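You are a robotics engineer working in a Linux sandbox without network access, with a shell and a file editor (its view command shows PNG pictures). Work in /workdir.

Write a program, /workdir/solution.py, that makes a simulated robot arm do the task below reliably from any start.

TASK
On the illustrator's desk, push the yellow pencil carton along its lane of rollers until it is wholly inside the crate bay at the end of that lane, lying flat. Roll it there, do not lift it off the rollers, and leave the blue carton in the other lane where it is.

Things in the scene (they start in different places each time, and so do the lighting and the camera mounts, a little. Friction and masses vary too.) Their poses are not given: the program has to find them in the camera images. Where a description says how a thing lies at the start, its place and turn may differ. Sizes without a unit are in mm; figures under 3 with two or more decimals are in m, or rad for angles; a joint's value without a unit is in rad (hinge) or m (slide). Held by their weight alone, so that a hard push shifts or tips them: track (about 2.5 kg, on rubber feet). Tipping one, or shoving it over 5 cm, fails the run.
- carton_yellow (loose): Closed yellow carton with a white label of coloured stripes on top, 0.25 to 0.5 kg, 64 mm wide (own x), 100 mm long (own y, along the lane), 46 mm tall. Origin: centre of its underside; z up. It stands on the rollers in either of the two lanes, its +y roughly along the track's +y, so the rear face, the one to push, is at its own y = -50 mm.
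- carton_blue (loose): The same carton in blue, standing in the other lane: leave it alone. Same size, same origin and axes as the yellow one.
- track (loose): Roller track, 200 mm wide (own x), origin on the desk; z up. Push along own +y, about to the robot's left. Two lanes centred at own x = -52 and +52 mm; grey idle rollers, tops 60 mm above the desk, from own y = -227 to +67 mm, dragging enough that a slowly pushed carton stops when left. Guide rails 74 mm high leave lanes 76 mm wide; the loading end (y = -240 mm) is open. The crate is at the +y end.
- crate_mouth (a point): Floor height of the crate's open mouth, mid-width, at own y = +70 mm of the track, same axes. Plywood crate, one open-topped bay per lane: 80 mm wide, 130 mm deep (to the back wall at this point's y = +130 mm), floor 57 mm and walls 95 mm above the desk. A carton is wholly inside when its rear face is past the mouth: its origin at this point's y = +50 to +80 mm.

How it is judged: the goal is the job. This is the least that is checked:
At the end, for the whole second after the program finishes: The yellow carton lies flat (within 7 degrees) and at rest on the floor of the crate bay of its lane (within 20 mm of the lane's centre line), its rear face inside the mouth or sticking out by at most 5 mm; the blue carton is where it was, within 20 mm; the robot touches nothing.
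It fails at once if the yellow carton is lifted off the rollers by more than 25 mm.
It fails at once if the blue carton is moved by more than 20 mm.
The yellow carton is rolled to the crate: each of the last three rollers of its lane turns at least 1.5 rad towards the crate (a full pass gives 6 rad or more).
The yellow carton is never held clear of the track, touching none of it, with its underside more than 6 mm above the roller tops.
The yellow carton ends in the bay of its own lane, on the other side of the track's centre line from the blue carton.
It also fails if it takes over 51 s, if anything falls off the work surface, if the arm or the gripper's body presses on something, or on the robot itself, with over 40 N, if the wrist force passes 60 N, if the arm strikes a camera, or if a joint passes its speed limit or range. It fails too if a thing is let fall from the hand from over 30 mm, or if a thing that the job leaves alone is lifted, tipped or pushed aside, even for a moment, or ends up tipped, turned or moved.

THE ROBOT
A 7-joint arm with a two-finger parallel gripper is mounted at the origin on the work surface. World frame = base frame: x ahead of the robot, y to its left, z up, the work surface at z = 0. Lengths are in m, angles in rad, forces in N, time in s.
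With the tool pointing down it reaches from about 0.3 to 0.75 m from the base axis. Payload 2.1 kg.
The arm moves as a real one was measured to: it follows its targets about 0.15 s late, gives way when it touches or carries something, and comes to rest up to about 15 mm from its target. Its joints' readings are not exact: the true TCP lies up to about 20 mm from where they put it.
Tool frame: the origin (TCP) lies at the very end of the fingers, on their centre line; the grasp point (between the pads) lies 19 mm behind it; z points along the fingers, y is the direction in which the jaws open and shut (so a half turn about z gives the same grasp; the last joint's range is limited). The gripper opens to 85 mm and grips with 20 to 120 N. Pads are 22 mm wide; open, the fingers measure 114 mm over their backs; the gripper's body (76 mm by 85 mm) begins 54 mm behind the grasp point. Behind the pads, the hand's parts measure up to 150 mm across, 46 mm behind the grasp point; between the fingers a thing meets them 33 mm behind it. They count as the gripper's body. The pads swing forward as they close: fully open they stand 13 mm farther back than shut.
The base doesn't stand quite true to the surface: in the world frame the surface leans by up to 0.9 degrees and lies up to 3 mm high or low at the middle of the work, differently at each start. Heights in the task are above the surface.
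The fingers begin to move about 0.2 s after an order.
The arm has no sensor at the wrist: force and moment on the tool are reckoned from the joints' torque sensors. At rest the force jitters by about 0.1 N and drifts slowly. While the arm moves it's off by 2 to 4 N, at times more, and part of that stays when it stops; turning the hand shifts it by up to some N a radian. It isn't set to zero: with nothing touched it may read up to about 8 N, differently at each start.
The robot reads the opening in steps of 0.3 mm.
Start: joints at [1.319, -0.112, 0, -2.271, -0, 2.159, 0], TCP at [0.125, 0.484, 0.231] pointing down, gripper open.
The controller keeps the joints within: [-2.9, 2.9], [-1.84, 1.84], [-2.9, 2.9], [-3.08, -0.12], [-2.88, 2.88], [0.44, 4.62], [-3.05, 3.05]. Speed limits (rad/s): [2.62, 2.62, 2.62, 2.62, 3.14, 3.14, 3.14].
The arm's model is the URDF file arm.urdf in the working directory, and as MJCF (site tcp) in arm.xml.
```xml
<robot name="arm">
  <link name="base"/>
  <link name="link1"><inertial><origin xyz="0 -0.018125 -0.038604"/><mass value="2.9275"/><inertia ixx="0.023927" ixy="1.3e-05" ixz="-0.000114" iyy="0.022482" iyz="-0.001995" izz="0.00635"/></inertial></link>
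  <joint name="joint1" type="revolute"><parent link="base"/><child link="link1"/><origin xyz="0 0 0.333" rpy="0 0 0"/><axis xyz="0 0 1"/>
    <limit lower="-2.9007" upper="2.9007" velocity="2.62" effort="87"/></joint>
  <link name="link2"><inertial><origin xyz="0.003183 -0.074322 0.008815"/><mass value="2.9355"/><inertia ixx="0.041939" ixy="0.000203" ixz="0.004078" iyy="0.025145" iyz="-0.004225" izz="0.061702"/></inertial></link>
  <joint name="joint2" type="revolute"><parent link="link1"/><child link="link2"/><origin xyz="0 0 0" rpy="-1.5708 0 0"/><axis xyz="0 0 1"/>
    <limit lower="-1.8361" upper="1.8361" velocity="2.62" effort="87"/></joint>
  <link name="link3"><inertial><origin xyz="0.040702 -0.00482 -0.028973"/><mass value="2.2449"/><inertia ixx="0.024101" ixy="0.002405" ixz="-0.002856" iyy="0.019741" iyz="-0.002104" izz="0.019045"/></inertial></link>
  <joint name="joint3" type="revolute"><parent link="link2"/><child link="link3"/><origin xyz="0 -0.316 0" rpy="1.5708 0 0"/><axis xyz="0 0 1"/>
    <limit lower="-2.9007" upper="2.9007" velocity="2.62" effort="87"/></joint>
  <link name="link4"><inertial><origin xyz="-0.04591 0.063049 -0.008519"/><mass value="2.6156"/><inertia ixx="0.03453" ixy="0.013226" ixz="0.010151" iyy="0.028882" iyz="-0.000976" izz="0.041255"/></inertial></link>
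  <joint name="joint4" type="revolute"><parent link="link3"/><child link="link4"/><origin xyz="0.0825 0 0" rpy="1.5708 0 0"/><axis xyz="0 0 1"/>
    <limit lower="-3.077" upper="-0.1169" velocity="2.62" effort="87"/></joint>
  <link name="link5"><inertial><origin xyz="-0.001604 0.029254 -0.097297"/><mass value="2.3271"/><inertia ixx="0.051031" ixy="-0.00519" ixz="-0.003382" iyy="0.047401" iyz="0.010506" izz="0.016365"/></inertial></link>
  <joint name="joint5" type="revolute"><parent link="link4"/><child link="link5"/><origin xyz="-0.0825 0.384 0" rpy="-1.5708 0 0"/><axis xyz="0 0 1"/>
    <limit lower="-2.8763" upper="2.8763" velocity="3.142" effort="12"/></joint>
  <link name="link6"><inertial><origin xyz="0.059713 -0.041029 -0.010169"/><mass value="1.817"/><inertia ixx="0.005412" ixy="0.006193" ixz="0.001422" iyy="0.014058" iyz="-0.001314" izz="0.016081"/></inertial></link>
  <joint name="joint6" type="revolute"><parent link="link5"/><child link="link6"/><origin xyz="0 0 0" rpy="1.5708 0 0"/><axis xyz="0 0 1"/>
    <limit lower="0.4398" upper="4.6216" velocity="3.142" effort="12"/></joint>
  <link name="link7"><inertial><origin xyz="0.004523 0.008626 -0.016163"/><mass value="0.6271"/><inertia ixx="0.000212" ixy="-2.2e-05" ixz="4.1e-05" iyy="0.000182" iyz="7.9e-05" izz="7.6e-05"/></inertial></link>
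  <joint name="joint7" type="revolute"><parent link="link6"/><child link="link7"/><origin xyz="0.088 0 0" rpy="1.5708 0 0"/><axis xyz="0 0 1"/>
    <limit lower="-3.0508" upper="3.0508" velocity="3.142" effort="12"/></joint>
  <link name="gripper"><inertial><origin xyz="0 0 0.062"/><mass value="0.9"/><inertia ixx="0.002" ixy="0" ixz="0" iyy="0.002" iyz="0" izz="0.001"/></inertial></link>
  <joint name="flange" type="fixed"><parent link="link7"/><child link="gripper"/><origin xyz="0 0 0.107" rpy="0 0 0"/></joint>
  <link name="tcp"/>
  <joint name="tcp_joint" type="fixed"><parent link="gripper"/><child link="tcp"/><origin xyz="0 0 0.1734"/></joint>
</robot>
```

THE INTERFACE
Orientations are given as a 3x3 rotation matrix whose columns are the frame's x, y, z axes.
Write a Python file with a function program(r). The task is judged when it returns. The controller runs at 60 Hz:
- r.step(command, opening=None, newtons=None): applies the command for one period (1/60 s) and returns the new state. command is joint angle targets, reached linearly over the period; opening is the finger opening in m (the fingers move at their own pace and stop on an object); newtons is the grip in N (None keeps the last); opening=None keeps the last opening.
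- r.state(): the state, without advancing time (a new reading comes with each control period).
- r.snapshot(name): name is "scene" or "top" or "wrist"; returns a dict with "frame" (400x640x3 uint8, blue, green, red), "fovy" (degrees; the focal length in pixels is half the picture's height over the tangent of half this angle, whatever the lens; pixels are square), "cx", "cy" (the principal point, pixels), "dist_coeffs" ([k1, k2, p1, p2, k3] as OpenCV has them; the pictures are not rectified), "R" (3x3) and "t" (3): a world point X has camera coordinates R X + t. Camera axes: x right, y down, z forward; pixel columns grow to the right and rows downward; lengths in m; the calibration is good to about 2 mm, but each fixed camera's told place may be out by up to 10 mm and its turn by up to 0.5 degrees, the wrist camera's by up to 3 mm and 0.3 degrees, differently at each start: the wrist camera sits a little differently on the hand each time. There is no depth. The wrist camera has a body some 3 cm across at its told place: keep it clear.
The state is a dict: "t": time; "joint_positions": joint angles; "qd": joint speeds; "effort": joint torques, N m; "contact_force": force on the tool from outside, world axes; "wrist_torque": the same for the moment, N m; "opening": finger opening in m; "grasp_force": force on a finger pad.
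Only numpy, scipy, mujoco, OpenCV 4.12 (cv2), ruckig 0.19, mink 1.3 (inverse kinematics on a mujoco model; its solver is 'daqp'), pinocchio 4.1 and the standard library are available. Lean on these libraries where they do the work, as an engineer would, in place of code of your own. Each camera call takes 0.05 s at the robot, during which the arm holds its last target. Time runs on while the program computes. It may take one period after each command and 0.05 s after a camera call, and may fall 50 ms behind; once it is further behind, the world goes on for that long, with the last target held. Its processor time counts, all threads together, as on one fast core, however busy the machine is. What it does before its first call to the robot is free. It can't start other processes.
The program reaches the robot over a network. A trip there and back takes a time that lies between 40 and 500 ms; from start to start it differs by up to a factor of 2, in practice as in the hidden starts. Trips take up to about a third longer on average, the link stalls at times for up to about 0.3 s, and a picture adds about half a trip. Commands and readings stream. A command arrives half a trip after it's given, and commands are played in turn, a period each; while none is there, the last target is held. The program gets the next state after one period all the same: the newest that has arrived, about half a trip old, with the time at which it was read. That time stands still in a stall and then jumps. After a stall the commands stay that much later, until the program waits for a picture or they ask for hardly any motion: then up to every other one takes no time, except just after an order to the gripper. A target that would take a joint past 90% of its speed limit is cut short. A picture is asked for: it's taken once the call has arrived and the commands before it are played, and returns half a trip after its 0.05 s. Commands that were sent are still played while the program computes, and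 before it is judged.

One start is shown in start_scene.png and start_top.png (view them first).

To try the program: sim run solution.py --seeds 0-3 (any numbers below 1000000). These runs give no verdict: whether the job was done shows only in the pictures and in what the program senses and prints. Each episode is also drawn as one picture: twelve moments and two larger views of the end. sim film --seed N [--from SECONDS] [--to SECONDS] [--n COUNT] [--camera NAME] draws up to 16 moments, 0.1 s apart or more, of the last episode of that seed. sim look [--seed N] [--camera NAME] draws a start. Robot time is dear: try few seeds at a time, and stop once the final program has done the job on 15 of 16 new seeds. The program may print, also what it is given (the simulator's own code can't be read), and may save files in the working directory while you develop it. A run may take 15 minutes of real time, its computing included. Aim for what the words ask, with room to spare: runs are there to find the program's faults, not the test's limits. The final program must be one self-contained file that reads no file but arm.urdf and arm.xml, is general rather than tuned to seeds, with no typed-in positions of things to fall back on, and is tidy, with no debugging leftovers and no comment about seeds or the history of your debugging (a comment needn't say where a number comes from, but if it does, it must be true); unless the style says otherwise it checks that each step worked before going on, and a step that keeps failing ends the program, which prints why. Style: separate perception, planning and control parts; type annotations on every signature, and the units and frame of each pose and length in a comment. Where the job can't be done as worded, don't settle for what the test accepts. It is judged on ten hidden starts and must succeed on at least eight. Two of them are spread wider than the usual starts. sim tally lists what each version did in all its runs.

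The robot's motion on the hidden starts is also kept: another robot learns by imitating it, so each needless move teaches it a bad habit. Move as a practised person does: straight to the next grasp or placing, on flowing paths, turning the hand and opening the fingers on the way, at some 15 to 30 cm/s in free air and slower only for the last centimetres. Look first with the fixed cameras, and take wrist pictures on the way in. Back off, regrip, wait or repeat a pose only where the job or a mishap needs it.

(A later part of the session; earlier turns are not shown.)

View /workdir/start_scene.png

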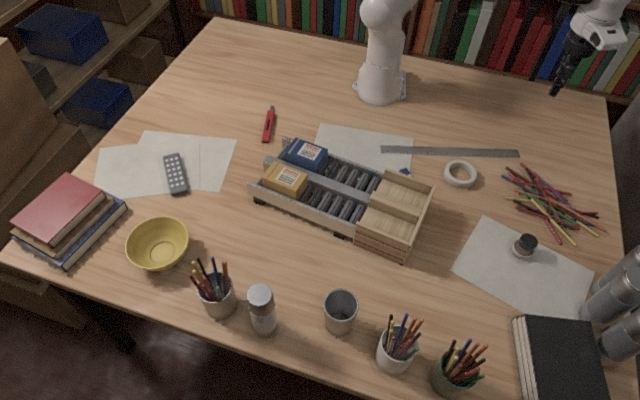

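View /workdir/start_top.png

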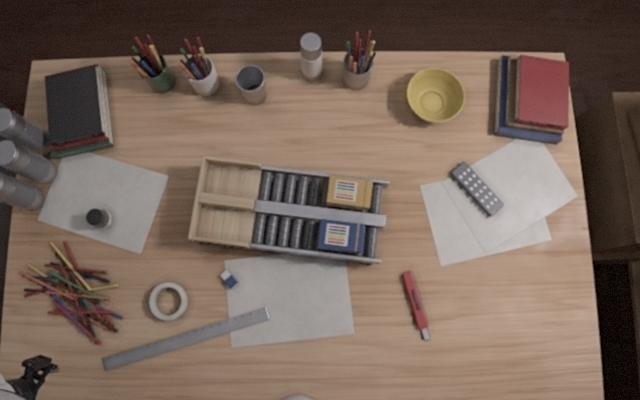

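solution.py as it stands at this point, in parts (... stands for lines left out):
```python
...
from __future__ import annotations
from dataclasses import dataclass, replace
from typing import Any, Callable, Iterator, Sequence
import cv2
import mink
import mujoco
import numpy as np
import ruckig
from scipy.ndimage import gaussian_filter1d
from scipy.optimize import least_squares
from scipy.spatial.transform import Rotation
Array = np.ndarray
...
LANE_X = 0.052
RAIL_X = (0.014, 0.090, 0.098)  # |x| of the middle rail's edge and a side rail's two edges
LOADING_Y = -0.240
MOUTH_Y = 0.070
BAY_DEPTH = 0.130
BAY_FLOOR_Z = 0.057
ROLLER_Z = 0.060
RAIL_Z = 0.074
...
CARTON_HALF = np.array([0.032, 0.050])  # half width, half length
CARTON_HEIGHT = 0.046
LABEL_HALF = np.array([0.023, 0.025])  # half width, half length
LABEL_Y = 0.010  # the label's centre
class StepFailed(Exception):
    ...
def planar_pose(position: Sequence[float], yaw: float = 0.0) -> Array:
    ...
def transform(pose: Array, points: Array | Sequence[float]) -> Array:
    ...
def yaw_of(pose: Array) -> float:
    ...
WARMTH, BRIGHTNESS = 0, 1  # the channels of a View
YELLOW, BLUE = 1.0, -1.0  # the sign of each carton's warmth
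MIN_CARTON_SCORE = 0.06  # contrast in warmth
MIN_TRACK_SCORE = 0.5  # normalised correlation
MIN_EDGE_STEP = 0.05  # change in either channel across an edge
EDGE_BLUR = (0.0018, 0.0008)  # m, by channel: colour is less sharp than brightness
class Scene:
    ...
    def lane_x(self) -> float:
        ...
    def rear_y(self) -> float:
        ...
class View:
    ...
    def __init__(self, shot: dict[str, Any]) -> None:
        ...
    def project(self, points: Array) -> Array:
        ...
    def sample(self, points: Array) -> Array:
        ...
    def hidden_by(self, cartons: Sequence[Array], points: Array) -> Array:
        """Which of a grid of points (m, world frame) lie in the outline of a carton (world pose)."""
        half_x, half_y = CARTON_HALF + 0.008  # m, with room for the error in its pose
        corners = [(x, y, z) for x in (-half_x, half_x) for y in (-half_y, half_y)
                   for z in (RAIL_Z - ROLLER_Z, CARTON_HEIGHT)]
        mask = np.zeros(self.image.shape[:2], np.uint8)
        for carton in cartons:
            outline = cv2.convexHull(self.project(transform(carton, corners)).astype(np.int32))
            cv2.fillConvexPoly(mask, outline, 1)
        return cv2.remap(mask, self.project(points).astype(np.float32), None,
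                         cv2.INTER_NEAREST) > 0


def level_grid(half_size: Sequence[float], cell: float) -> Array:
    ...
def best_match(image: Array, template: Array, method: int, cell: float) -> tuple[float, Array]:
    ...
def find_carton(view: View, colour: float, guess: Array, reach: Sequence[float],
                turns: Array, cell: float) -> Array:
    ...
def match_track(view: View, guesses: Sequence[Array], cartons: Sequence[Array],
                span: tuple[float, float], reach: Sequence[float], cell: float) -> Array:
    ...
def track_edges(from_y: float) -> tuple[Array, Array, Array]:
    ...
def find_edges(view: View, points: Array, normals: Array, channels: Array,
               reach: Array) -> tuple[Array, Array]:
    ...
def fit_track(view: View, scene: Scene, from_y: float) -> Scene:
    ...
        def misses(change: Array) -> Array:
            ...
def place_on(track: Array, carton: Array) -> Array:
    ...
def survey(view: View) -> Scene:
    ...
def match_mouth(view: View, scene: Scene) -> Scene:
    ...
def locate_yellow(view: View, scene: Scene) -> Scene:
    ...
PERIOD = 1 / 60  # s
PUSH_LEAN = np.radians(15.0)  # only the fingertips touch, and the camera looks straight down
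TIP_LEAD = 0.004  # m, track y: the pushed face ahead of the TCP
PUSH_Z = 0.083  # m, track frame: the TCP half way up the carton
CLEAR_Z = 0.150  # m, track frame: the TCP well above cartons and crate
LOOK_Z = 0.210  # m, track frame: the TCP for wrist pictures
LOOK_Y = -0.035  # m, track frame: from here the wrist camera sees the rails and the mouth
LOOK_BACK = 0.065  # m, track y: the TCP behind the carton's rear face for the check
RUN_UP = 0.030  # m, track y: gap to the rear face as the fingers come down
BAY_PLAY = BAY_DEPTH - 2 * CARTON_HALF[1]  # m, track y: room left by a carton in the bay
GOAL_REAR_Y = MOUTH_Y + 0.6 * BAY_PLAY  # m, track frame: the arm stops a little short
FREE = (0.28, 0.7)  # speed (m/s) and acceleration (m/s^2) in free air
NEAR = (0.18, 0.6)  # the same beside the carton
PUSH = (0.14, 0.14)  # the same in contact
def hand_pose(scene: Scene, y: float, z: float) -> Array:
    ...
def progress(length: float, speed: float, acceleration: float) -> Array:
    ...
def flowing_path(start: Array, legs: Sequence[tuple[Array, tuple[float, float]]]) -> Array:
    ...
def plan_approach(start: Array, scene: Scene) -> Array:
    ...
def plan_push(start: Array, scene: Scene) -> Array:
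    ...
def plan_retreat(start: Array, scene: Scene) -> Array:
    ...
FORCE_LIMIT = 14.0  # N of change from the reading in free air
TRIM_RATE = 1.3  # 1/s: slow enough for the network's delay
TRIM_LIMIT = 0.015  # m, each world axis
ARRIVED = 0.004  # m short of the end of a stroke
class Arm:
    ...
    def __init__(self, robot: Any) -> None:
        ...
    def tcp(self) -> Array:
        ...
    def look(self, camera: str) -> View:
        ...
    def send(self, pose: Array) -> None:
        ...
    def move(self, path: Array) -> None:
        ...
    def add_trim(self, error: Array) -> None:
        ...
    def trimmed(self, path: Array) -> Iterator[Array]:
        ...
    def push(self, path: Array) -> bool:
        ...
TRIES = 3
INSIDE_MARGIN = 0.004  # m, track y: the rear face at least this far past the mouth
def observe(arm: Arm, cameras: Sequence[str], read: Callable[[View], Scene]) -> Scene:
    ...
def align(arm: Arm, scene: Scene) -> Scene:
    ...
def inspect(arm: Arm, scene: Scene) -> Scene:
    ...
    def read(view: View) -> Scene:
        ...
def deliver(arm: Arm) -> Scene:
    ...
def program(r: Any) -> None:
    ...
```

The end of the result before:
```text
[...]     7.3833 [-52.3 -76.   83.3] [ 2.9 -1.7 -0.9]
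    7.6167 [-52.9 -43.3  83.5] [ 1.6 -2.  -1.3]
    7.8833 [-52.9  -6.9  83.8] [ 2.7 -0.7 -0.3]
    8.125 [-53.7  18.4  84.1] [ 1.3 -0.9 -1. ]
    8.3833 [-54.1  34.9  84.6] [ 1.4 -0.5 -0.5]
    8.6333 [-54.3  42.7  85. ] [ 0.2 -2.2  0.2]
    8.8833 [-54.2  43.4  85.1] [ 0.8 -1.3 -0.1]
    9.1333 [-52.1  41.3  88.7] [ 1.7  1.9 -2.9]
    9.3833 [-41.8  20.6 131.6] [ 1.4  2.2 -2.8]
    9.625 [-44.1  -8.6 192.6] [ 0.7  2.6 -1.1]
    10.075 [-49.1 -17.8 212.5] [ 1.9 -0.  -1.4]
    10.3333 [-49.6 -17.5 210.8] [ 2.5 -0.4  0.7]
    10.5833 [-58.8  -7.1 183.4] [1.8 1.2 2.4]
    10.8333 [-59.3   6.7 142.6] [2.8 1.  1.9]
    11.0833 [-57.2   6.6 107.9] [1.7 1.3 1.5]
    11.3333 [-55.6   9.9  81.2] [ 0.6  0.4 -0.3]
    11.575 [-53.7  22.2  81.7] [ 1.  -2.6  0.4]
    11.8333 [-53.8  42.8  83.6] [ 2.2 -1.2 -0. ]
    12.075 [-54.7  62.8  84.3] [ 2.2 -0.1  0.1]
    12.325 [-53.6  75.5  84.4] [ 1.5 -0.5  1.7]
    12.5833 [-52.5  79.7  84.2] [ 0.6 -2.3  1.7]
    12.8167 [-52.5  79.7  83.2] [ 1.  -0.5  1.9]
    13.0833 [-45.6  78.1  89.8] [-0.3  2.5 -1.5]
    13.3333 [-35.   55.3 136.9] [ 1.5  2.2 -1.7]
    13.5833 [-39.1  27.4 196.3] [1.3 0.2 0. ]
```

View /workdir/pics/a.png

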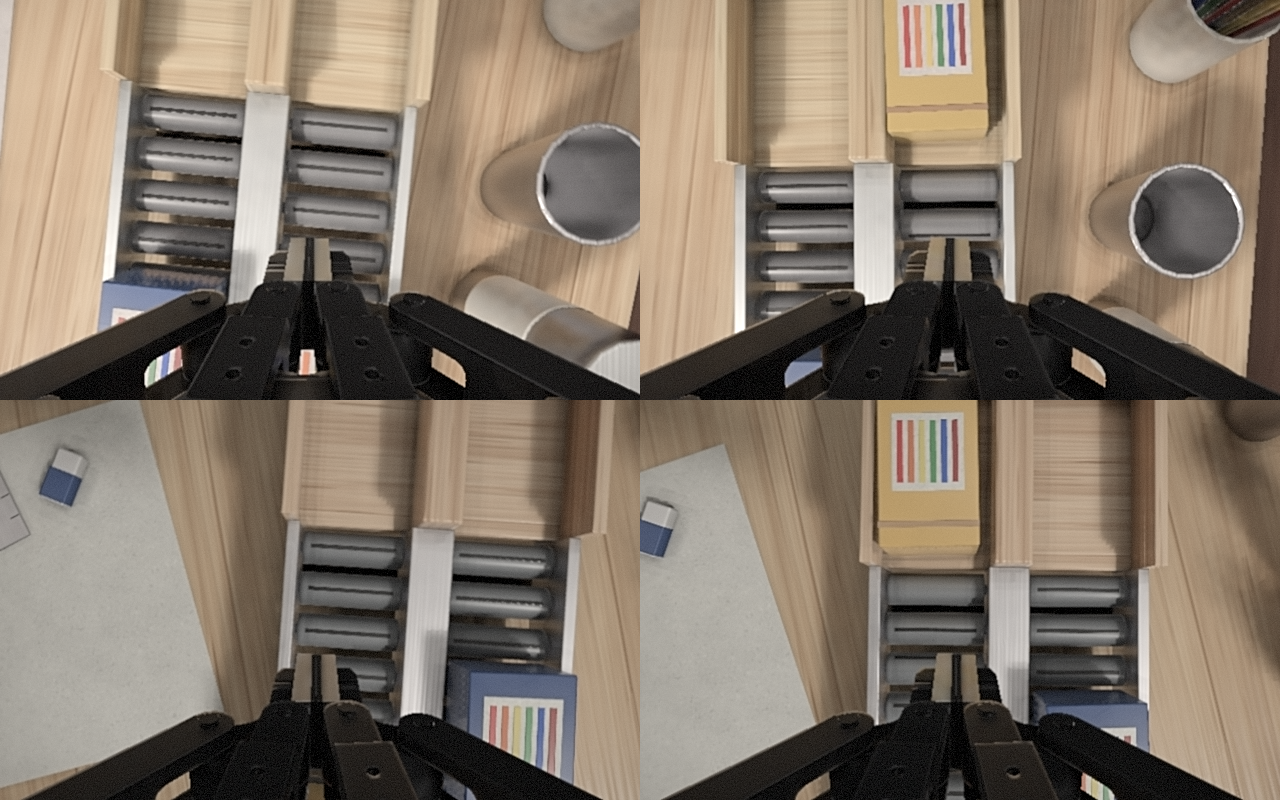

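```bash
cd /workdir; sed -n '195,560p' solution.py; awk 'length>100{print FILENAME": "FNR": "length}' solution.py
```

```text
    template = -0.6 * bed - 0.7 * lanes  # the whole bed is less warm, the lanes darker too
    window = level_grid(half_patch + reach, cell) + middle
    best_score, best_pose = MIN_TRACK_SCORE, None
    for guess in guesses:
        points = transform(guess, window)
        image = view.sample(points) @ gains
        if cartons:
            image[view.hidden_by(cartons, points)] = np.percentile(image[::4, ::4], 20)
        score, shift = best_match(image, template, cv2.TM_CCOEFF_NORMED, cell)
        if score > best_score:
            best_score, best_pose = score, guess @ planar_pose(shift)
    if best_pose is None:
        raise StepFailed("the track is not in view")
    return best_pose


def track_edges(from_y: float) -> tuple[Array, Array, Array]:
    """Points (m, track frame) on the rails' top edges beyond `from_y` (m) and on the mouth.

    Each comes with the channel that shows the edge and the direction in which it rises.
    """
    edges = []
    for side in (-1.0, 1.0):
        for y in np.arange(MOUTH_Y - 0.008, from_y, -0.004):
            edges.append(((side * RAIL_X[0], y, RAIL_Z), (-side, 0.0, 0.0), BRIGHTNESS))
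            edges.append(((side * RAIL_X[1], y, RAIL_Z), (side, 0.0, 0.0), BRIGHTNESS))
            edges.append(((side * RAIL_X[2], y, RAIL_Z), (side, 0.0, 0.0), WARMTH))
        for x in np.arange(0.001, RAIL_X[0] - 0.004, 0.0015):
            edges.append(((side * x, MOUTH_Y, RAIL_Z), (0.0, 1.0, 0.0), WARMTH))
        for x in LANE_X + np.arange(-0.021, 0.022, 0.003):
            edges.append(((side * x, MOUTH_Y, BAY_FLOOR_Z), (0.0, 1.0, 0.0), BRIGHTNESS))
    points, normals, channels = zip(*edges)
    return np.array(points), np.array(normals), np.array(channels)


def find_edges(view: View, points: Array, normals: Array, channels: Array,
               reach: Array) -> tuple[Array, Array]:
    """The steepest rise within its `reach` (m) of each point, and whether it is a clear one.

    Points (m), normals and the returned points are in the world frame.
    """
    cell = 0.00025  # m between samples
    count = round((reach.max() + 2 * max(EDGE_BLUR)) / cell)
    offsets = np.arange(-count, count + 1) * cell
    samples = view.sample(points[:, None] + offsets[:, None] * normals[:, None])
    light = np.exp(samples[..., BRIGHTNESS] - samples[..., BRIGHTNESS].max(axis=1, keepdims=True))
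    steps = [gaussian_filter1d(profiles, blur / cell, order=1) * np.sqrt(2 * np.pi) * blur / cell
             for profiles, blur in zip((samples[..., WARMTH], light), EDGE_BLUR)]
    rises = np.where(channels[:, None] == WARMTH, *steps)
    rises[np.abs(offsets) > reach[:, None]] = 0.0
    found = points + offsets[rises.argmax(axis=1), None] * normals
    return found, rises.max(axis=1) > MIN_EDGE_STEP


def fit_track(view: View, scene: Scene, from_y: float) -> Scene:
    """Refine the track's pose on the mouth and the rails beyond `from_y` (m, track y).

    The rails' known spacing gives the height.
    """
    pose = scene.track
    cartons = [pose @ planar_pose([*place, ROLLER_Z]) for place in (scene.yellow, scene.blue)]
    points, normals, channels = track_edges(from_y)
    seen = ~view.hidden_by(cartons, transform(pose, points[None]))[0]
    points, normals, channels = points[seen], normals[seen], channels[seen]
    at_mouth = normals[:, 1] > 0
    for reach_along, reach_across in ((0.020, 0.008), (0.006, 0.005), (0.002, 0.002)):  # m
        reach = np.where(at_mouth, reach_along, reach_across)
        world, rising = transform(pose, points), normals @ pose[:3, :3].T
        found, clear = find_edges(view, world, rising, channels, reach)
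        pixels = view.project(found)
        along = view.project(found + 0.001 * np.cross(rising, [0.0, 0.0, 1.0])) - pixels
        across = along[:, ::-1] * [1.0, -1.0] / np.linalg.norm(along, axis=1, keepdims=True)

        def misses(change: Array) -> Array:
            """Pixels from model to found edges after a change (x, y, z, yaw; track frame)."""
            moved = transform(pose @ planar_pose(change[:3], change[3]), points)
            return np.where(clear, ((view.project(moved) - pixels) * across).sum(axis=1), 0.0)

        fit = least_squares(misses, np.zeros(4), loss="soft_l1", f_scale=0.7,
                            x_scale=0.01, max_nfev=15)
        pose = pose @ planar_pose(fit.x[:3], fit.x[3])
    agree = clear & (np.abs(fit.fun) < 2.0)  # pixels
    if agree.mean() < 0.5 or agree[at_mouth].sum() < 6:
        raise StepFailed("the rails do not fit the wrist picture")
    return replace(scene, track=pose)


def place_on(track: Array, carton: Array) -> Array:
    """A carton's origin (x, y; m, track frame), from both world poses."""
    return transform(np.linalg.inv(track), carton[:3, 3])[:2]


def survey(view: View) -> Scene:
    """Find both cartons and the track in a fixed camera's picture."""
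    workspace = planar_pose([0.55, 0.0, ROLLER_Z])  # world frame: middle of the arm's reach
    blue = find_carton(view, BLUE, workspace, (0.30, 0.45),
                       np.radians(np.arange(-60, 61, 6)), 0.004)
    yellow = find_carton(view, YELLOW, blue, (0.14, 0.18),
                         np.radians(np.arange(-12, 13, 4)), 0.004)
    between = planar_pose((blue[:3, 3] + yellow[:3, 3]) / 2 * [1.0, 1.0, 0.0],
                          (yaw_of(blue) + yaw_of(yellow)) / 2)
    rollers_middle = (LOADING_Y + MOUTH_Y) / 2  # m, track y
    guesses = [between @ planar_pose([0.0, 0.0, 0.0], turn)
               @ planar_pose([0.0, -rollers_middle, 0.0])
               for turn in np.radians(np.arange(-9.0, 9.1, 1.5))]
    track = match_track(view, guesses, (yellow, blue), (LOADING_Y - 0.02, MOUTH_Y + 0.10),
                        (0.015, 0.13), 0.003)
    scene = Scene(track, place_on(track, yellow), place_on(track, blue))
    if max(abs(scene.yellow[0] - scene.lane_x), abs(scene.blue[0] + scene.lane_x)) > 0.02:
        raise StepFailed("the cartons do not appear one in each lane")
    return scene


def match_mouth(view: View, scene: Scene) -> Scene:
    """Place the track roughly by a wrist picture of the crate's mouth."""
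    mouth = planar_pose([0.0, MOUTH_Y, 0.0])  # track frame
    guesses = [scene.track @ mouth @ planar_pose([0.0, 0.0, rise], turn) @ np.linalg.inv(mouth)
               for rise in np.arange(-0.024, 0.025, 0.012)
               for turn in np.radians(np.arange(-5.0, 5.1, 2.5))]
    track = match_track(view, guesses, (), (MOUTH_Y - 0.05, MOUTH_Y + 0.02), (0.045, 0.045), 0.003)
    return replace(scene, track=track)


def locate_yellow(view: View, scene: Scene) -> Scene:
    """Find the yellow carton in a wrist picture, near where `scene` expects it."""
    floor_z = BAY_FLOOR_Z if scene.yellow[1] > MOUTH_Y else ROLLER_Z  # m, track frame
    guess = scene.track @ planar_pose([scene.lane_x, scene.yellow[1], floor_z])
    carton = find_carton(view, YELLOW, guess, (0.018, 0.06),
                         np.radians(np.arange(-8, 9, 2)), 0.0015)
    return replace(scene, yellow=place_on(scene.track, carton))


# -------------------------------------------------------------------------- planning
# A hand pose is (x, y, z, heading, lean): the TCP (m, world frame), the direction of the
# hand's camera side about world z (rad), and how far the fingers point that way from
# straight down (rad). The jaws lie across the heading.

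PERIOD = 1 / 60  # s
PUSH_LEAN = np.radians(15.0)  # only the fingertips touch, and the camera looks straight down
TIP_LEAD = 0.004  # m, track y: the pushed face ahead of the TCP
PUSH_Z = 0.083  # m, track frame: the TCP half way up the carton
CLEAR_Z = 0.150  # m, track frame: the TCP well above cartons and crate
LOOK_Z = 0.210  # m, track frame: the TCP for wrist pictures
LOOK_Y = -0.035  # m, track frame: from here the wrist camera sees the rails and the mouth
LOOK_BACK = 0.065  # m, track y: the TCP behind the carton's rear face for the check
RUN_UP = 0.030  # m, track y: gap to the rear face as the fingers come down
BAY_PLAY = BAY_DEPTH - 2 * CARTON_HALF[1]  # m, track y: room left by a carton in the bay
GOAL_REAR_Y = MOUTH_Y + 0.6 * BAY_PLAY  # m, track frame: the arm stops a little short

FREE = (0.28, 0.7)  # speed (m/s) and acceleration (m/s^2) in free air
NEAR = (0.18, 0.6)  # the same beside the carton
PUSH = (0.14, 0.14)  # the same in contact


def hand_pose(scene: Scene, y: float, z: float) -> Array:
    """The pushing hand pose over the yellow carton's lane at `y`, `z` (m, track frame)."""
    tcp = transform(scene.track, [scene.lane_x, y, z])
    return np.array([*tcp, yaw_of(scene.track) + np.pi / 2, PUSH_LEAN])


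def progress(length: float, speed: float, acceleration: float) -> Array:
    """The share of a jerk-limited move of `length` (m) done after each period."""
    move, trajectory = ruckig.InputParameter(1), ruckig.Trajectory(1)
    move.current_position, move.target_position = [0.0], [length]
    move.max_velocity, move.max_acceleration = [speed], [acceleration]
    move.max_jerk = [6.0 * acceleration]
    ruckig.Ruckig(1).calculate(move, trajectory)
    times = np.arange(PERIOD, trajectory.duration + PERIOD, PERIOD)
    return np.array([trajectory.at_time(min(t, trajectory.duration))[0][0]
                     for t in times]) / length


def flowing_path(start: Array, legs: Sequence[tuple[Array, tuple[float, float]]]) -> Array:
    """Hand poses, one a period, through legs given as (hand pose, pace).

    Each straight leg begins while the one before is still braking, which rounds the corner.
    """
    overlap = round(0.4 / PERIOD)  # periods
    path, corner = start[None].copy(), start
    for goal, pace in legs:
        change = goal - corner
        share = progress(max(float(np.linalg.norm(change[:3])), 0.001), *pace)
        begin = max(len(path) - min(overlap, len(share) // 2), len(path) // 2)
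        path = np.pad(path, ((0, begin + len(share) - len(path)), (0, 0)), mode="edge")
        path[begin:] += share[:, None] * change
        corner = goal
    return path


def plan_approach(start: Array, scene: Scene) -> Array:
    """From the hand pose `start` straight to the viewpoint over the lane."""
    return flowing_path(start, [(hand_pose(scene, LOOK_Y, LOOK_Z), FREE)])


def plan_push(start: Array, scene: Scene) -> Array:
    """From the hand pose `start` above the lane, down behind the carton and into the bay."""
    behind = scene.rear_y - TIP_LEAD - RUN_UP  # m, track y
    return flowing_path(start, [(hand_pose(scene, behind, CLEAR_Z), FREE),
                                (hand_pose(scene, behind, PUSH_Z), NEAR),
                                (hand_pose(scene, GOAL_REAR_Y - TIP_LEAD, PUSH_Z), PUSH)])


def plan_retreat(start: Array, scene: Scene) -> Array:
    """From the hand pose `start` back and up, to where the wrist camera sees the carton."""
    return flowing_path(start, [(hand_pose(scene, scene.rear_y - LOOK_BACK, LOOK_Z), FREE)])


# --------------------------------------------------------------------------- control

FORCE_LIMIT = 14.0  # N of change from the reading in free air
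TRIM_RATE = 1.3  # 1/s: slow enough for the network's delay
TRIM_LIMIT = 0.015  # m, each world axis
ARRIVED = 0.004  # m short of the end of a stroke


class Arm:
    """Streams hand poses to the robot and trims out the error that joint friction leaves."""

    def __init__(self, robot: Any) -> None:
        self.robot = robot
        self.state = robot.state()
        self.model = mujoco.MjModel.from_xml_path("arm.xml")
        self.model.jnt_range[3, 1] = -0.6  # rad: at full reach the hand leans, not the elbow locks
        self.data = mujoco.MjData(self.model)
        self.configuration = mink.Configuration(self.model, self.state["joint_positions"])
        self.tool = mink.FrameTask("tcp", "site", position_cost=1.0, orientation_cost=0.05)
        self.posture = mink.PostureTask(self.model, cost=[0, 0, 0.005, 0, 0, 0, 0])
        self.posture.set_target_from_configuration(self.configuration)
        speeds = {self.model.joint(i).name: 1.8 for i in range(self.model.njnt)}  # rad/s
        self.limits = [mink.ConfigurationLimit(self.model, min_distance_from_limits=0.03),
                       mink.VelocityLimit(self.model, speeds)]
        tool = self.configuration.get_transform_frame_to_world("tcp", "site").as_matrix()
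        heading = np.arctan2(-tool[1, 0], -tool[0, 0]) % (2 * np.pi)
        self.pose = np.array([*tool[:3, 3], heading, np.arcsin(-tool[2, 0])])  # last ordered
        self.trim = np.zeros(3)  # m, world frame: added to the ordered TCP

    def tcp(self) -> Array:
        """The TCP by the newest joint readings: m, world frame."""
        self.data.qpos[:] = self.state["joint_positions"]
        mujoco.mj_kinematics(self.model, self.data)
        return self.data.site("tcp").xpos.copy()

    def look(self, camera: str) -> View:
        """Take a picture."""
        view = View(self.robot.snapshot(camera))
        self.state = self.robot.state()
        return view

    def send(self, pose: Array) -> None:
        """Order a hand pose for one period, with the fingers shut."""
        turn = Rotation.from_euler("ZY", [pose[3], np.pi - pose[4]]).as_matrix()
        target = pose[:3] + self.trim
        self.tool.set_target(mink.SE3.from_rotation_and_translation(
            mink.SO3.from_matrix(turn), target))
        velocity = mink.solve_ik(self.configuration, [self.tool, self.posture], PERIOD, "daqp",
                                 damping=1e-6, limits=self.limits)
        self.configuration.integrate_inplace(velocity, PERIOD)
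        reached = self.configuration.get_transform_frame_to_world("tcp", "site").translation()
        if np.linalg.norm(reached - target) > 0.01:
            raise StepFailed("the lane is out of the arm's reach")
        self.state = self.robot.step(self.configuration.q, 0.0)
        self.pose = pose

    def move(self, path: Array) -> None:
        """Follow hand poses through free air."""
        for pose in path:
            self.send(pose)

    def add_trim(self, error: Array) -> None:
        """Integrate an error of the TCP (m, world frame) for one period."""
        self.trim = np.clip(self.trim + TRIM_RATE * PERIOD * error, -TRIM_LIMIT, TRIM_LIMIT)

    def trimmed(self, path: Array) -> Iterator[Array]:
        """Yield the hand poses of `path`, then its last until the readings arrive there.

        The readings are late, so on the way only their distance from the path is trimmed.
        """
        for index, pose in enumerate(path):
            errors = path[:index + 1, :3] - self.tcp()
            self.add_trim(errors[np.linalg.norm(errors, axis=1).argmin()])
            yield pose
        forward = np.array([np.cos(path[-1, 3]), np.sin(path[-1, 3]), 0.0])  # world frame
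        for _ in range(round(2.0 / PERIOD)):
            error = path[-1, :3] - self.tcp()
            if error @ forward < ARRIVED:
                return
            if np.abs(self.state["qd"]).max() < 0.02:
                self.add_trim(error)
            yield path[-1]

    def push(self, path: Array) -> bool:
        """Follow hand poses in contact. Stops and returns False if something blocks the hand."""
        free_force = self.state["contact_force"]  # N, world frame
        strained = 0  # periods in a row over the limit
        for pose in self.trimmed(path):
            self.send(pose)
            force = np.linalg.norm(self.state["contact_force"] - free_force)
            strained = strained + 1 if force > FORCE_LIMIT else 0
            if strained >= 3:
                return False
        return True


# ------------------------------------------------------------------------------ task

TRIES = 3
INSIDE_MARGIN = 0.004  # m, track y: the rear face at least this far past the mouth


def observe(arm: Arm, cameras: Sequence[str], read: Callable[[View], Scene]) -> Scene:
    """Take a picture with each camera in turn until `read` can make sense of one."""
    for camera in cameras:
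        try:
            return read(arm.look(camera))
        except StepFailed as reason:
            print(f"{camera} camera: {reason}")
    raise StepFailed(f"none of {len(cameras)} pictures showed what it should")


def align(arm: Arm, scene: Scene) -> Scene:
    """From the viewpoint over the lane, place the track relative to the hand."""
    return observe(arm, ["wrist"] * TRIES,
                   lambda view: fit_track(view, match_mouth(view, scene), LOOK_Y))


def inspect(arm: Arm, scene: Scene) -> Scene:
    """After backing out, measure where the yellow carton stands; against the mouth, if in view."""
    hand_y = scene.rear_y - LOOK_BACK  # m, track frame

    def read(view: View) -> Scene:
        """The scene as this wrist picture shows it."""
        return locate_yellow(view, fit_track(view, scene, hand_y) if hand_y > LOOK_Y else scene)

    return observe(arm, ["wrist"] * TRIES, read)


def deliver(arm: Arm) -> Scene:
    """Push the yellow carton into its bay, and return the scene as last seen."""
    scene = observe(arm, ["top", "scene", "top"], survey)
    arm.move(plan_approach(arm.pose, scene))
    scene = align(arm, scene)
    if arm.state["opening"] > 0.005:
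        raise StepFailed("the fingers did not shut")
    for _ in range(TRIES):
        if not arm.push(plan_push(arm.pose, scene)):
            print("the hand met something hard; backing out")
        _, hand_y, hand_z = transform(np.linalg.inv(scene.track), arm.tcp())  # m, track frame
        if hand_z < ROLLER_Z + CARTON_HEIGHT - 0.01:
            carton_y = max(scene.yellow[1], hand_y + TIP_LEAD + CARTON_HALF[1])
            scene = replace(scene, yellow=np.array([scene.lane_x, carton_y]))
        arm.move(plan_retreat(arm.pose, scene))
        scene = inspect(arm, scene)
        if scene.rear_y > MOUTH_Y + INSIDE_MARGIN:
            return scene
        print(f"the carton is {1000 * (GOAL_REAR_Y - scene.rear_y):.0f} mm short of its place")
    raise StepFailed(f"the carton is not inside the bay after {TRIES} pushes")


def program(r: Any) -> None:
    """Do the job with the robot `r`."""
    cv2.setNumThreads(1)
    try:
        scene = deliver(Arm(r))
    except StepFailed as reason:
        print(f"Stopped: {reason}")
        return
solution.py: 126: 101
```

```bash
cd /workdir; sed -i 's/"""Which of a grid of points (m, world frame) lie in the outline of a carton (world pose)."""/"""Which points of a grid (m, world frame) lie in a carton'"'"'s outline (world poses)."""/' solution.py; sed -i 's/rad: at full reach the hand leans, not the elbow locks/rad: keeps the elbow bent at full reach/' solution.py; sim run solution.py --seeds 2000-2007
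```

```text
seed 2000: ran (11.44 s, 0.21 s of it while the program computed)
  peaks (forces smoothed over 0.04 s; joint_speed as a share of its limit): {'wrist_N': 1.86, 'joint_speed': 0.29}
  printed:
    Done: the carton's rear face is 13 mm inside the mouth, -6 mm from the lane's centre line
seed 2001: ran (12.42 s, 0.23 s of it while the program computed)
  peaks (forces smoothed over 0.04 s; joint_speed as a share of its limit): {'wrist_N': 3.23, 'joint_speed': 0.35}
  printed:
    Done: the carton's rear face is 13 mm inside the mouth, -6 mm from the lane's centre line
seed 2002: ran (11.24 s, 0.07 s of it while the program computed)
  peaks (forces smoothed over 0.04 s; joint_speed as a share of its limit): {'wrist_N': 1.55, 'joint_speed': 0.29}
  printed:
    Done: the carton's rear face is 17 mm inside the mouth, -3 mm from the lane's centre line
seed 2003: ran (11.12 s, 0.12 s of it while the program computed)
  peaks (forces smoothed over 0.04 s; joint_speed as a share of its limit): {'wrist_N': 2.72, 'joint_speed': 0.27}
  printed:
    Done: the carton's rear face is 13 mm inside the mouth, -4 mm from the lane's centre line
seed 2004: ran (12.09 s, 0.28 s of it while the program computed)
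  peaks (forces smoothed over 0.04 s; joint_speed as a share of its limit): {'wrist_N': 2.97, 'joint_speed': 0.32}
  printed:
    Done: the carton's rear face is 14 mm inside the mouth, -8 mm from the lane's centre line
seed 2005: ran (10.77 s, 0.18 s of it while the program computed)
  peaks (forces smoothed over 0.04 s; joint_speed as a share of its limit): {'wrist_N': 1.49, 'joint_speed': 0.3}
  printed:
    Done: the carton's rear face is 13 mm inside the mouth, -8 mm from the lane's centre line
seed 2006: ran (10.84 s, 0.24 s of it while the program computed)
  peaks (forces smoothed over 0.04 s; joint_speed as a share of its limit): {'wrist_N': 1.98, 'joint_speed': 0.27}
  printed:
    Done: the carton's rear face is 13 mm inside the mouth, -8 mm from the lane's centre line
seed 2007: ran (11.12 s, 0.23 s of it while the program computed)
  peaks (forces smoothed over 0.04 s; joint_speed as a share of its limit): {'wrist_N': 1.47, 'joint_speed': 0.32}
  printed:
    Done: the carton's rear face is 11 mm inside the mouth, -7 mm from the lane's centre line
seed 2000 drawn, picture: /workdir/pics/film_26_2000.png
seed 2001 drawn, picture: /workdir/pics/film_26_2001.png
seed 2002 drawn, picture: /workdir/pics/film_26_2002.png
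seed 2003 drawn, picture: /workdir/pics/film_26_2003.png
seed 2004 drawn, picture: /workdir/pics/film_26_2004.png
seed 2005 drawn, picture: /workdir/pics/film_26_2005.png
seed 2006 drawn, picture: /workdir/pics/film_26_2006.png
seed 2007 drawn, picture: /workdir/pics/film_26_2007.png
8 run
```

View /workdir/pics/film_26_2001.png

```bash
cd /workdir; sim film --seed 2004 --from 4.5 --to 11 --n 16 --camera wrist
```

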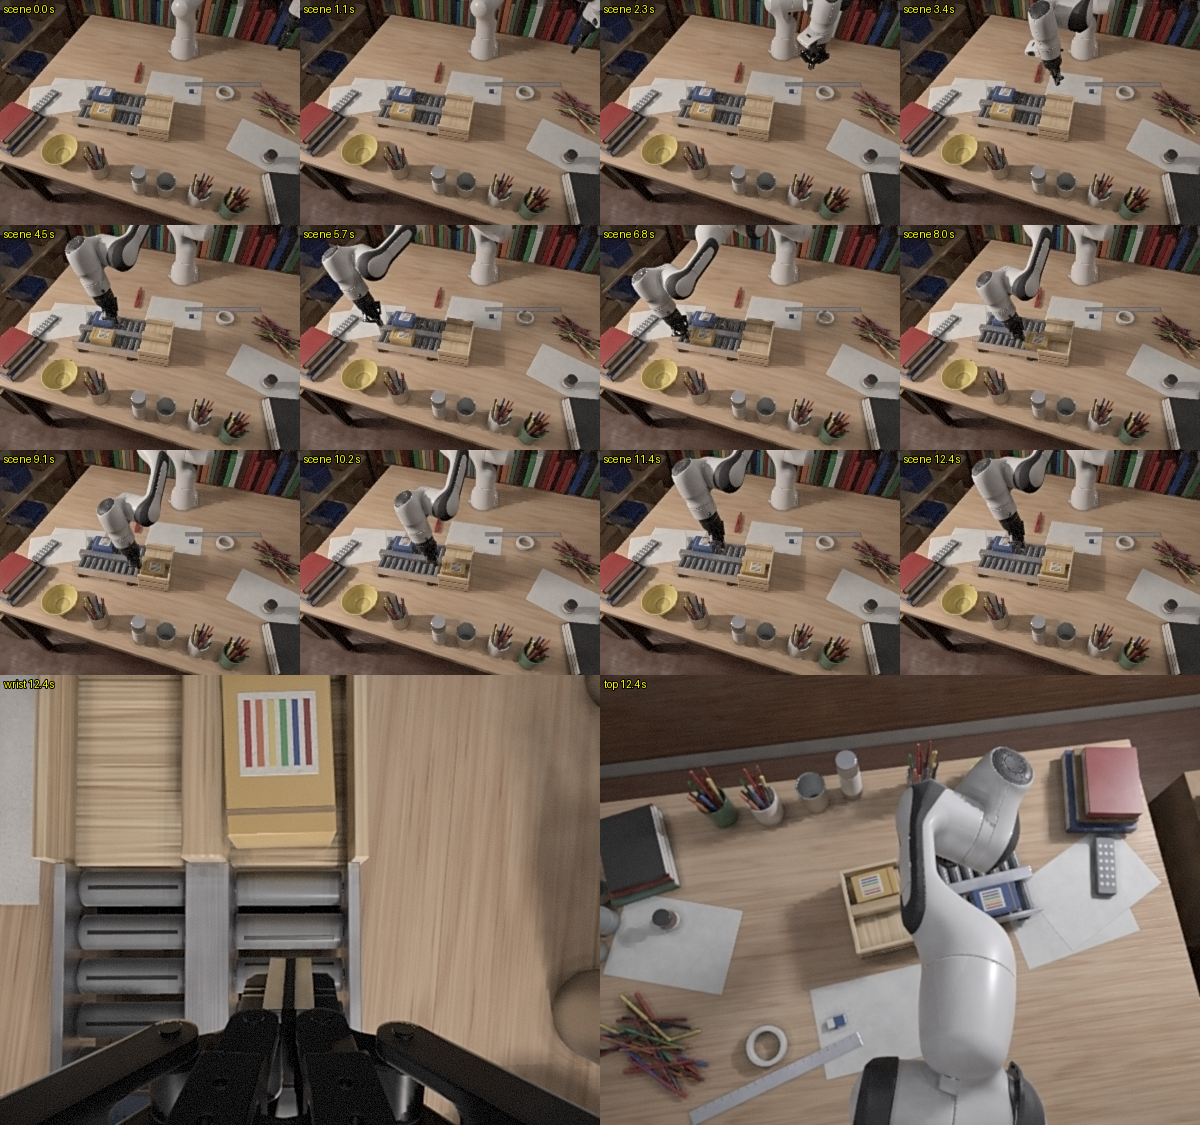

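```text
picture: /workdir/pics/part_0_2004.png
```

View /workdir/pics/part_0_2004.png

```bash
cd /workdir; sim run solution.py --seeds 2008-2015 | grep -v drawn; sim tally solution.py
python3 - <<'E'
import cv2,glob,numpy as np
fs=sorted(glob.glob('pics/film_*_20[01]?.png'),key=lambda f:f[-8:])
ims=[]
for f in fs:
    im=cv2.imread(f);ims.append(np.hstack([cv2.resize(im[675:,:600],(300,225)),im[0:225,50:250],im[450:675,950:1150]]))
cv2.imwrite('pics/a.png',np.vstack([np.hstack(ims[i:i+2]) for i in range(0,16,2)]))
E
```

View /workdir/pics/a.png

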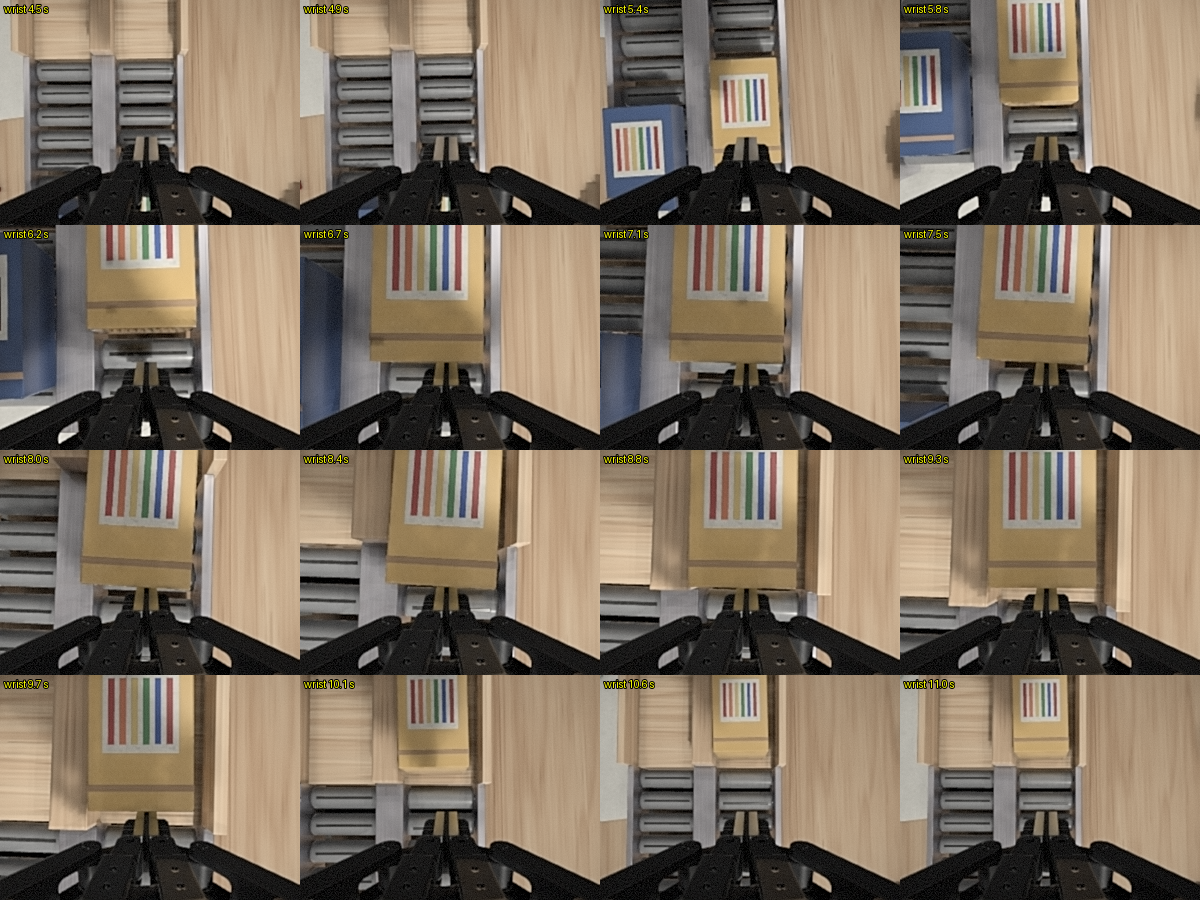

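```text
seed 2008: ran (11.28 s, 0.18 s of it while the program computed)
  peaks (forces smoothed over 0.04 s; joint_speed as a share of its limit): {'wrist_N': 2.28, 'joint_speed': 0.31}
  printed:
    Done: the carton's rear face is 13 mm inside the mouth, -7 mm from the lane's centre line
seed 2009: ran (12.01 s, 0.26 s of it while the program computed)
  peaks (forces smoothed over 0.04 s; joint_speed as a share of its limit): {'wrist_N': 3.22, 'joint_speed': 0.33}
  printed:
    Done: the carton's rear face is 11 mm inside the mouth, -8 mm from the lane's centre line
seed 2010: ran (11.11 s, 0.17 s of it while the program computed)
  peaks (forces smoothed over 0.04 s; joint_speed as a share of its limit): {'wrist_N': 3.24, 'joint_speed': 0.33}
  printed:
    Done: the carton's rear face is 11 mm inside the mouth, -6 mm from the lane's centre line
seed 2011: ran (11.54 s, 0.19 s of it while the program computed)
  peaks (forces smoothed over 0.04 s; joint_speed as a share of its limit): {'wrist_N': 1.81, 'joint_speed': 0.32}
  printed:
    Done: the carton's rear face is 16 mm inside the mouth, -6 mm from the lane's centre line
seed 2012: ran (11.17 s, 0.21 s of it while the program computed)
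  peaks (forces smoothed over 0.04 s; joint_speed as a share of its limit): {'wrist_N': 1.48, 'joint_speed': 0.33}
  printed:
    Done: the carton's rear face is 12 mm inside the mouth, -8 mm from the lane's centre line
seed 2013: ran (12.8 s, 0.21 s of it while the program computed)
  peaks (forces smoothed over 0.04 s; joint_speed as a share of its limit): {'wrist_N': 2.54, 'joint_speed': 0.31}
  printed:
    Done: the carton's rear face is 16 mm inside the mouth, -3 mm from the lane's centre line
seed 2014: ran (10.42 s, 0.19 s of it while the program computed)
  peaks (forces smoothed over 0.04 s; joint_speed as a share of its limit): {'wrist_N': 2.02, 'joint_speed': 0.26}
  printed:
    Done: the carton's rear face is 17 mm inside the mouth, -4 mm from the lane's centre line
seed 2015: ran (10.94 s, 0.19 s of it while the program computed)
  peaks (forces smoothed over 0.04 s; joint_speed as a share of its limit): {'wrist_N': 1.51, 'joint_speed': 0.3}
  printed:
    Done: the carton's rear face is 11 mm inside the mouth, -6 mm from the lane's centre line
8 run
version 1, probe.py: 6 runs, on seeds 0-5; peak wrist force 0 N, highest fall 0 mm, largest shift of a thing to be left alone 0 mm
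version 2, dry.py: 2 runs, on seeds 0,5; peak wrist force 1 N, highest fall 0 mm, largest shift of a thing to be left alone 0 mm
version 3, dev.py: 4 runs, on seeds 0-3; peak wrist force 2 N, highest fall 0 mm, largest shift of a thing to be left alone 0 mm
version 4, dev.py: 4 runs, on seeds 4-7; peak wrist force 3 N, highest fall 0 mm, largest shift of a thing to be left alone 0 mm
version 5, dev.py: 1 runs, on seeds 116; peak wrist force 2 N, highest fall 0 mm, largest shift of a thing to be left alone 0 mm
version 6, dev2.py: 1 runs, on seeds 119; peak wrist force 3 N, highest fall 0 mm, largest shift of a thing to be left alone 0 mm
version 7, solution.py as it stands: 16 runs, on seeds 2000-2015; peak wrist force 3 N, highest fall 0 mm, largest shift of a thing to be left alone 0 mm
```

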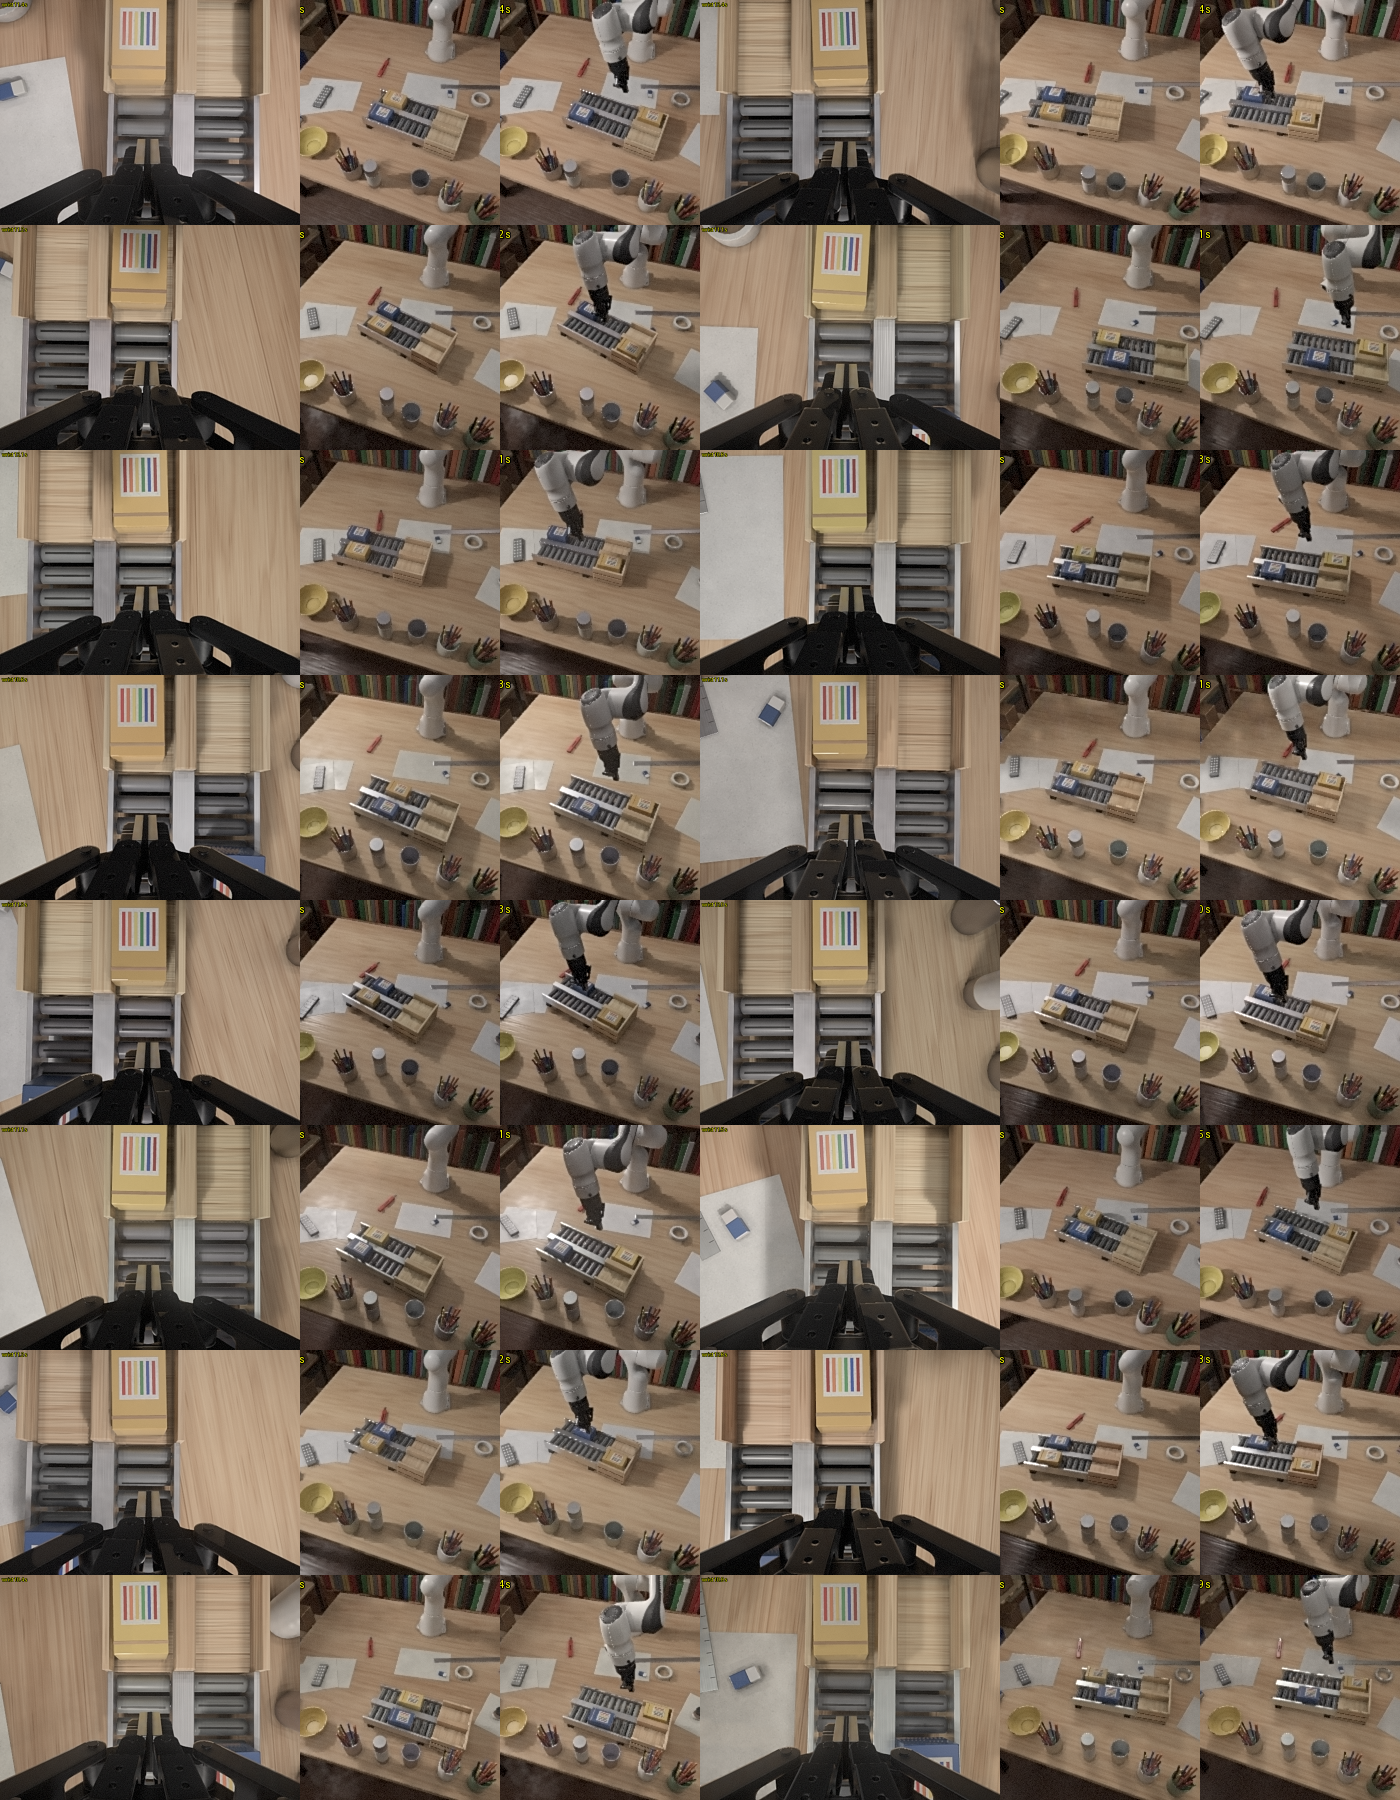

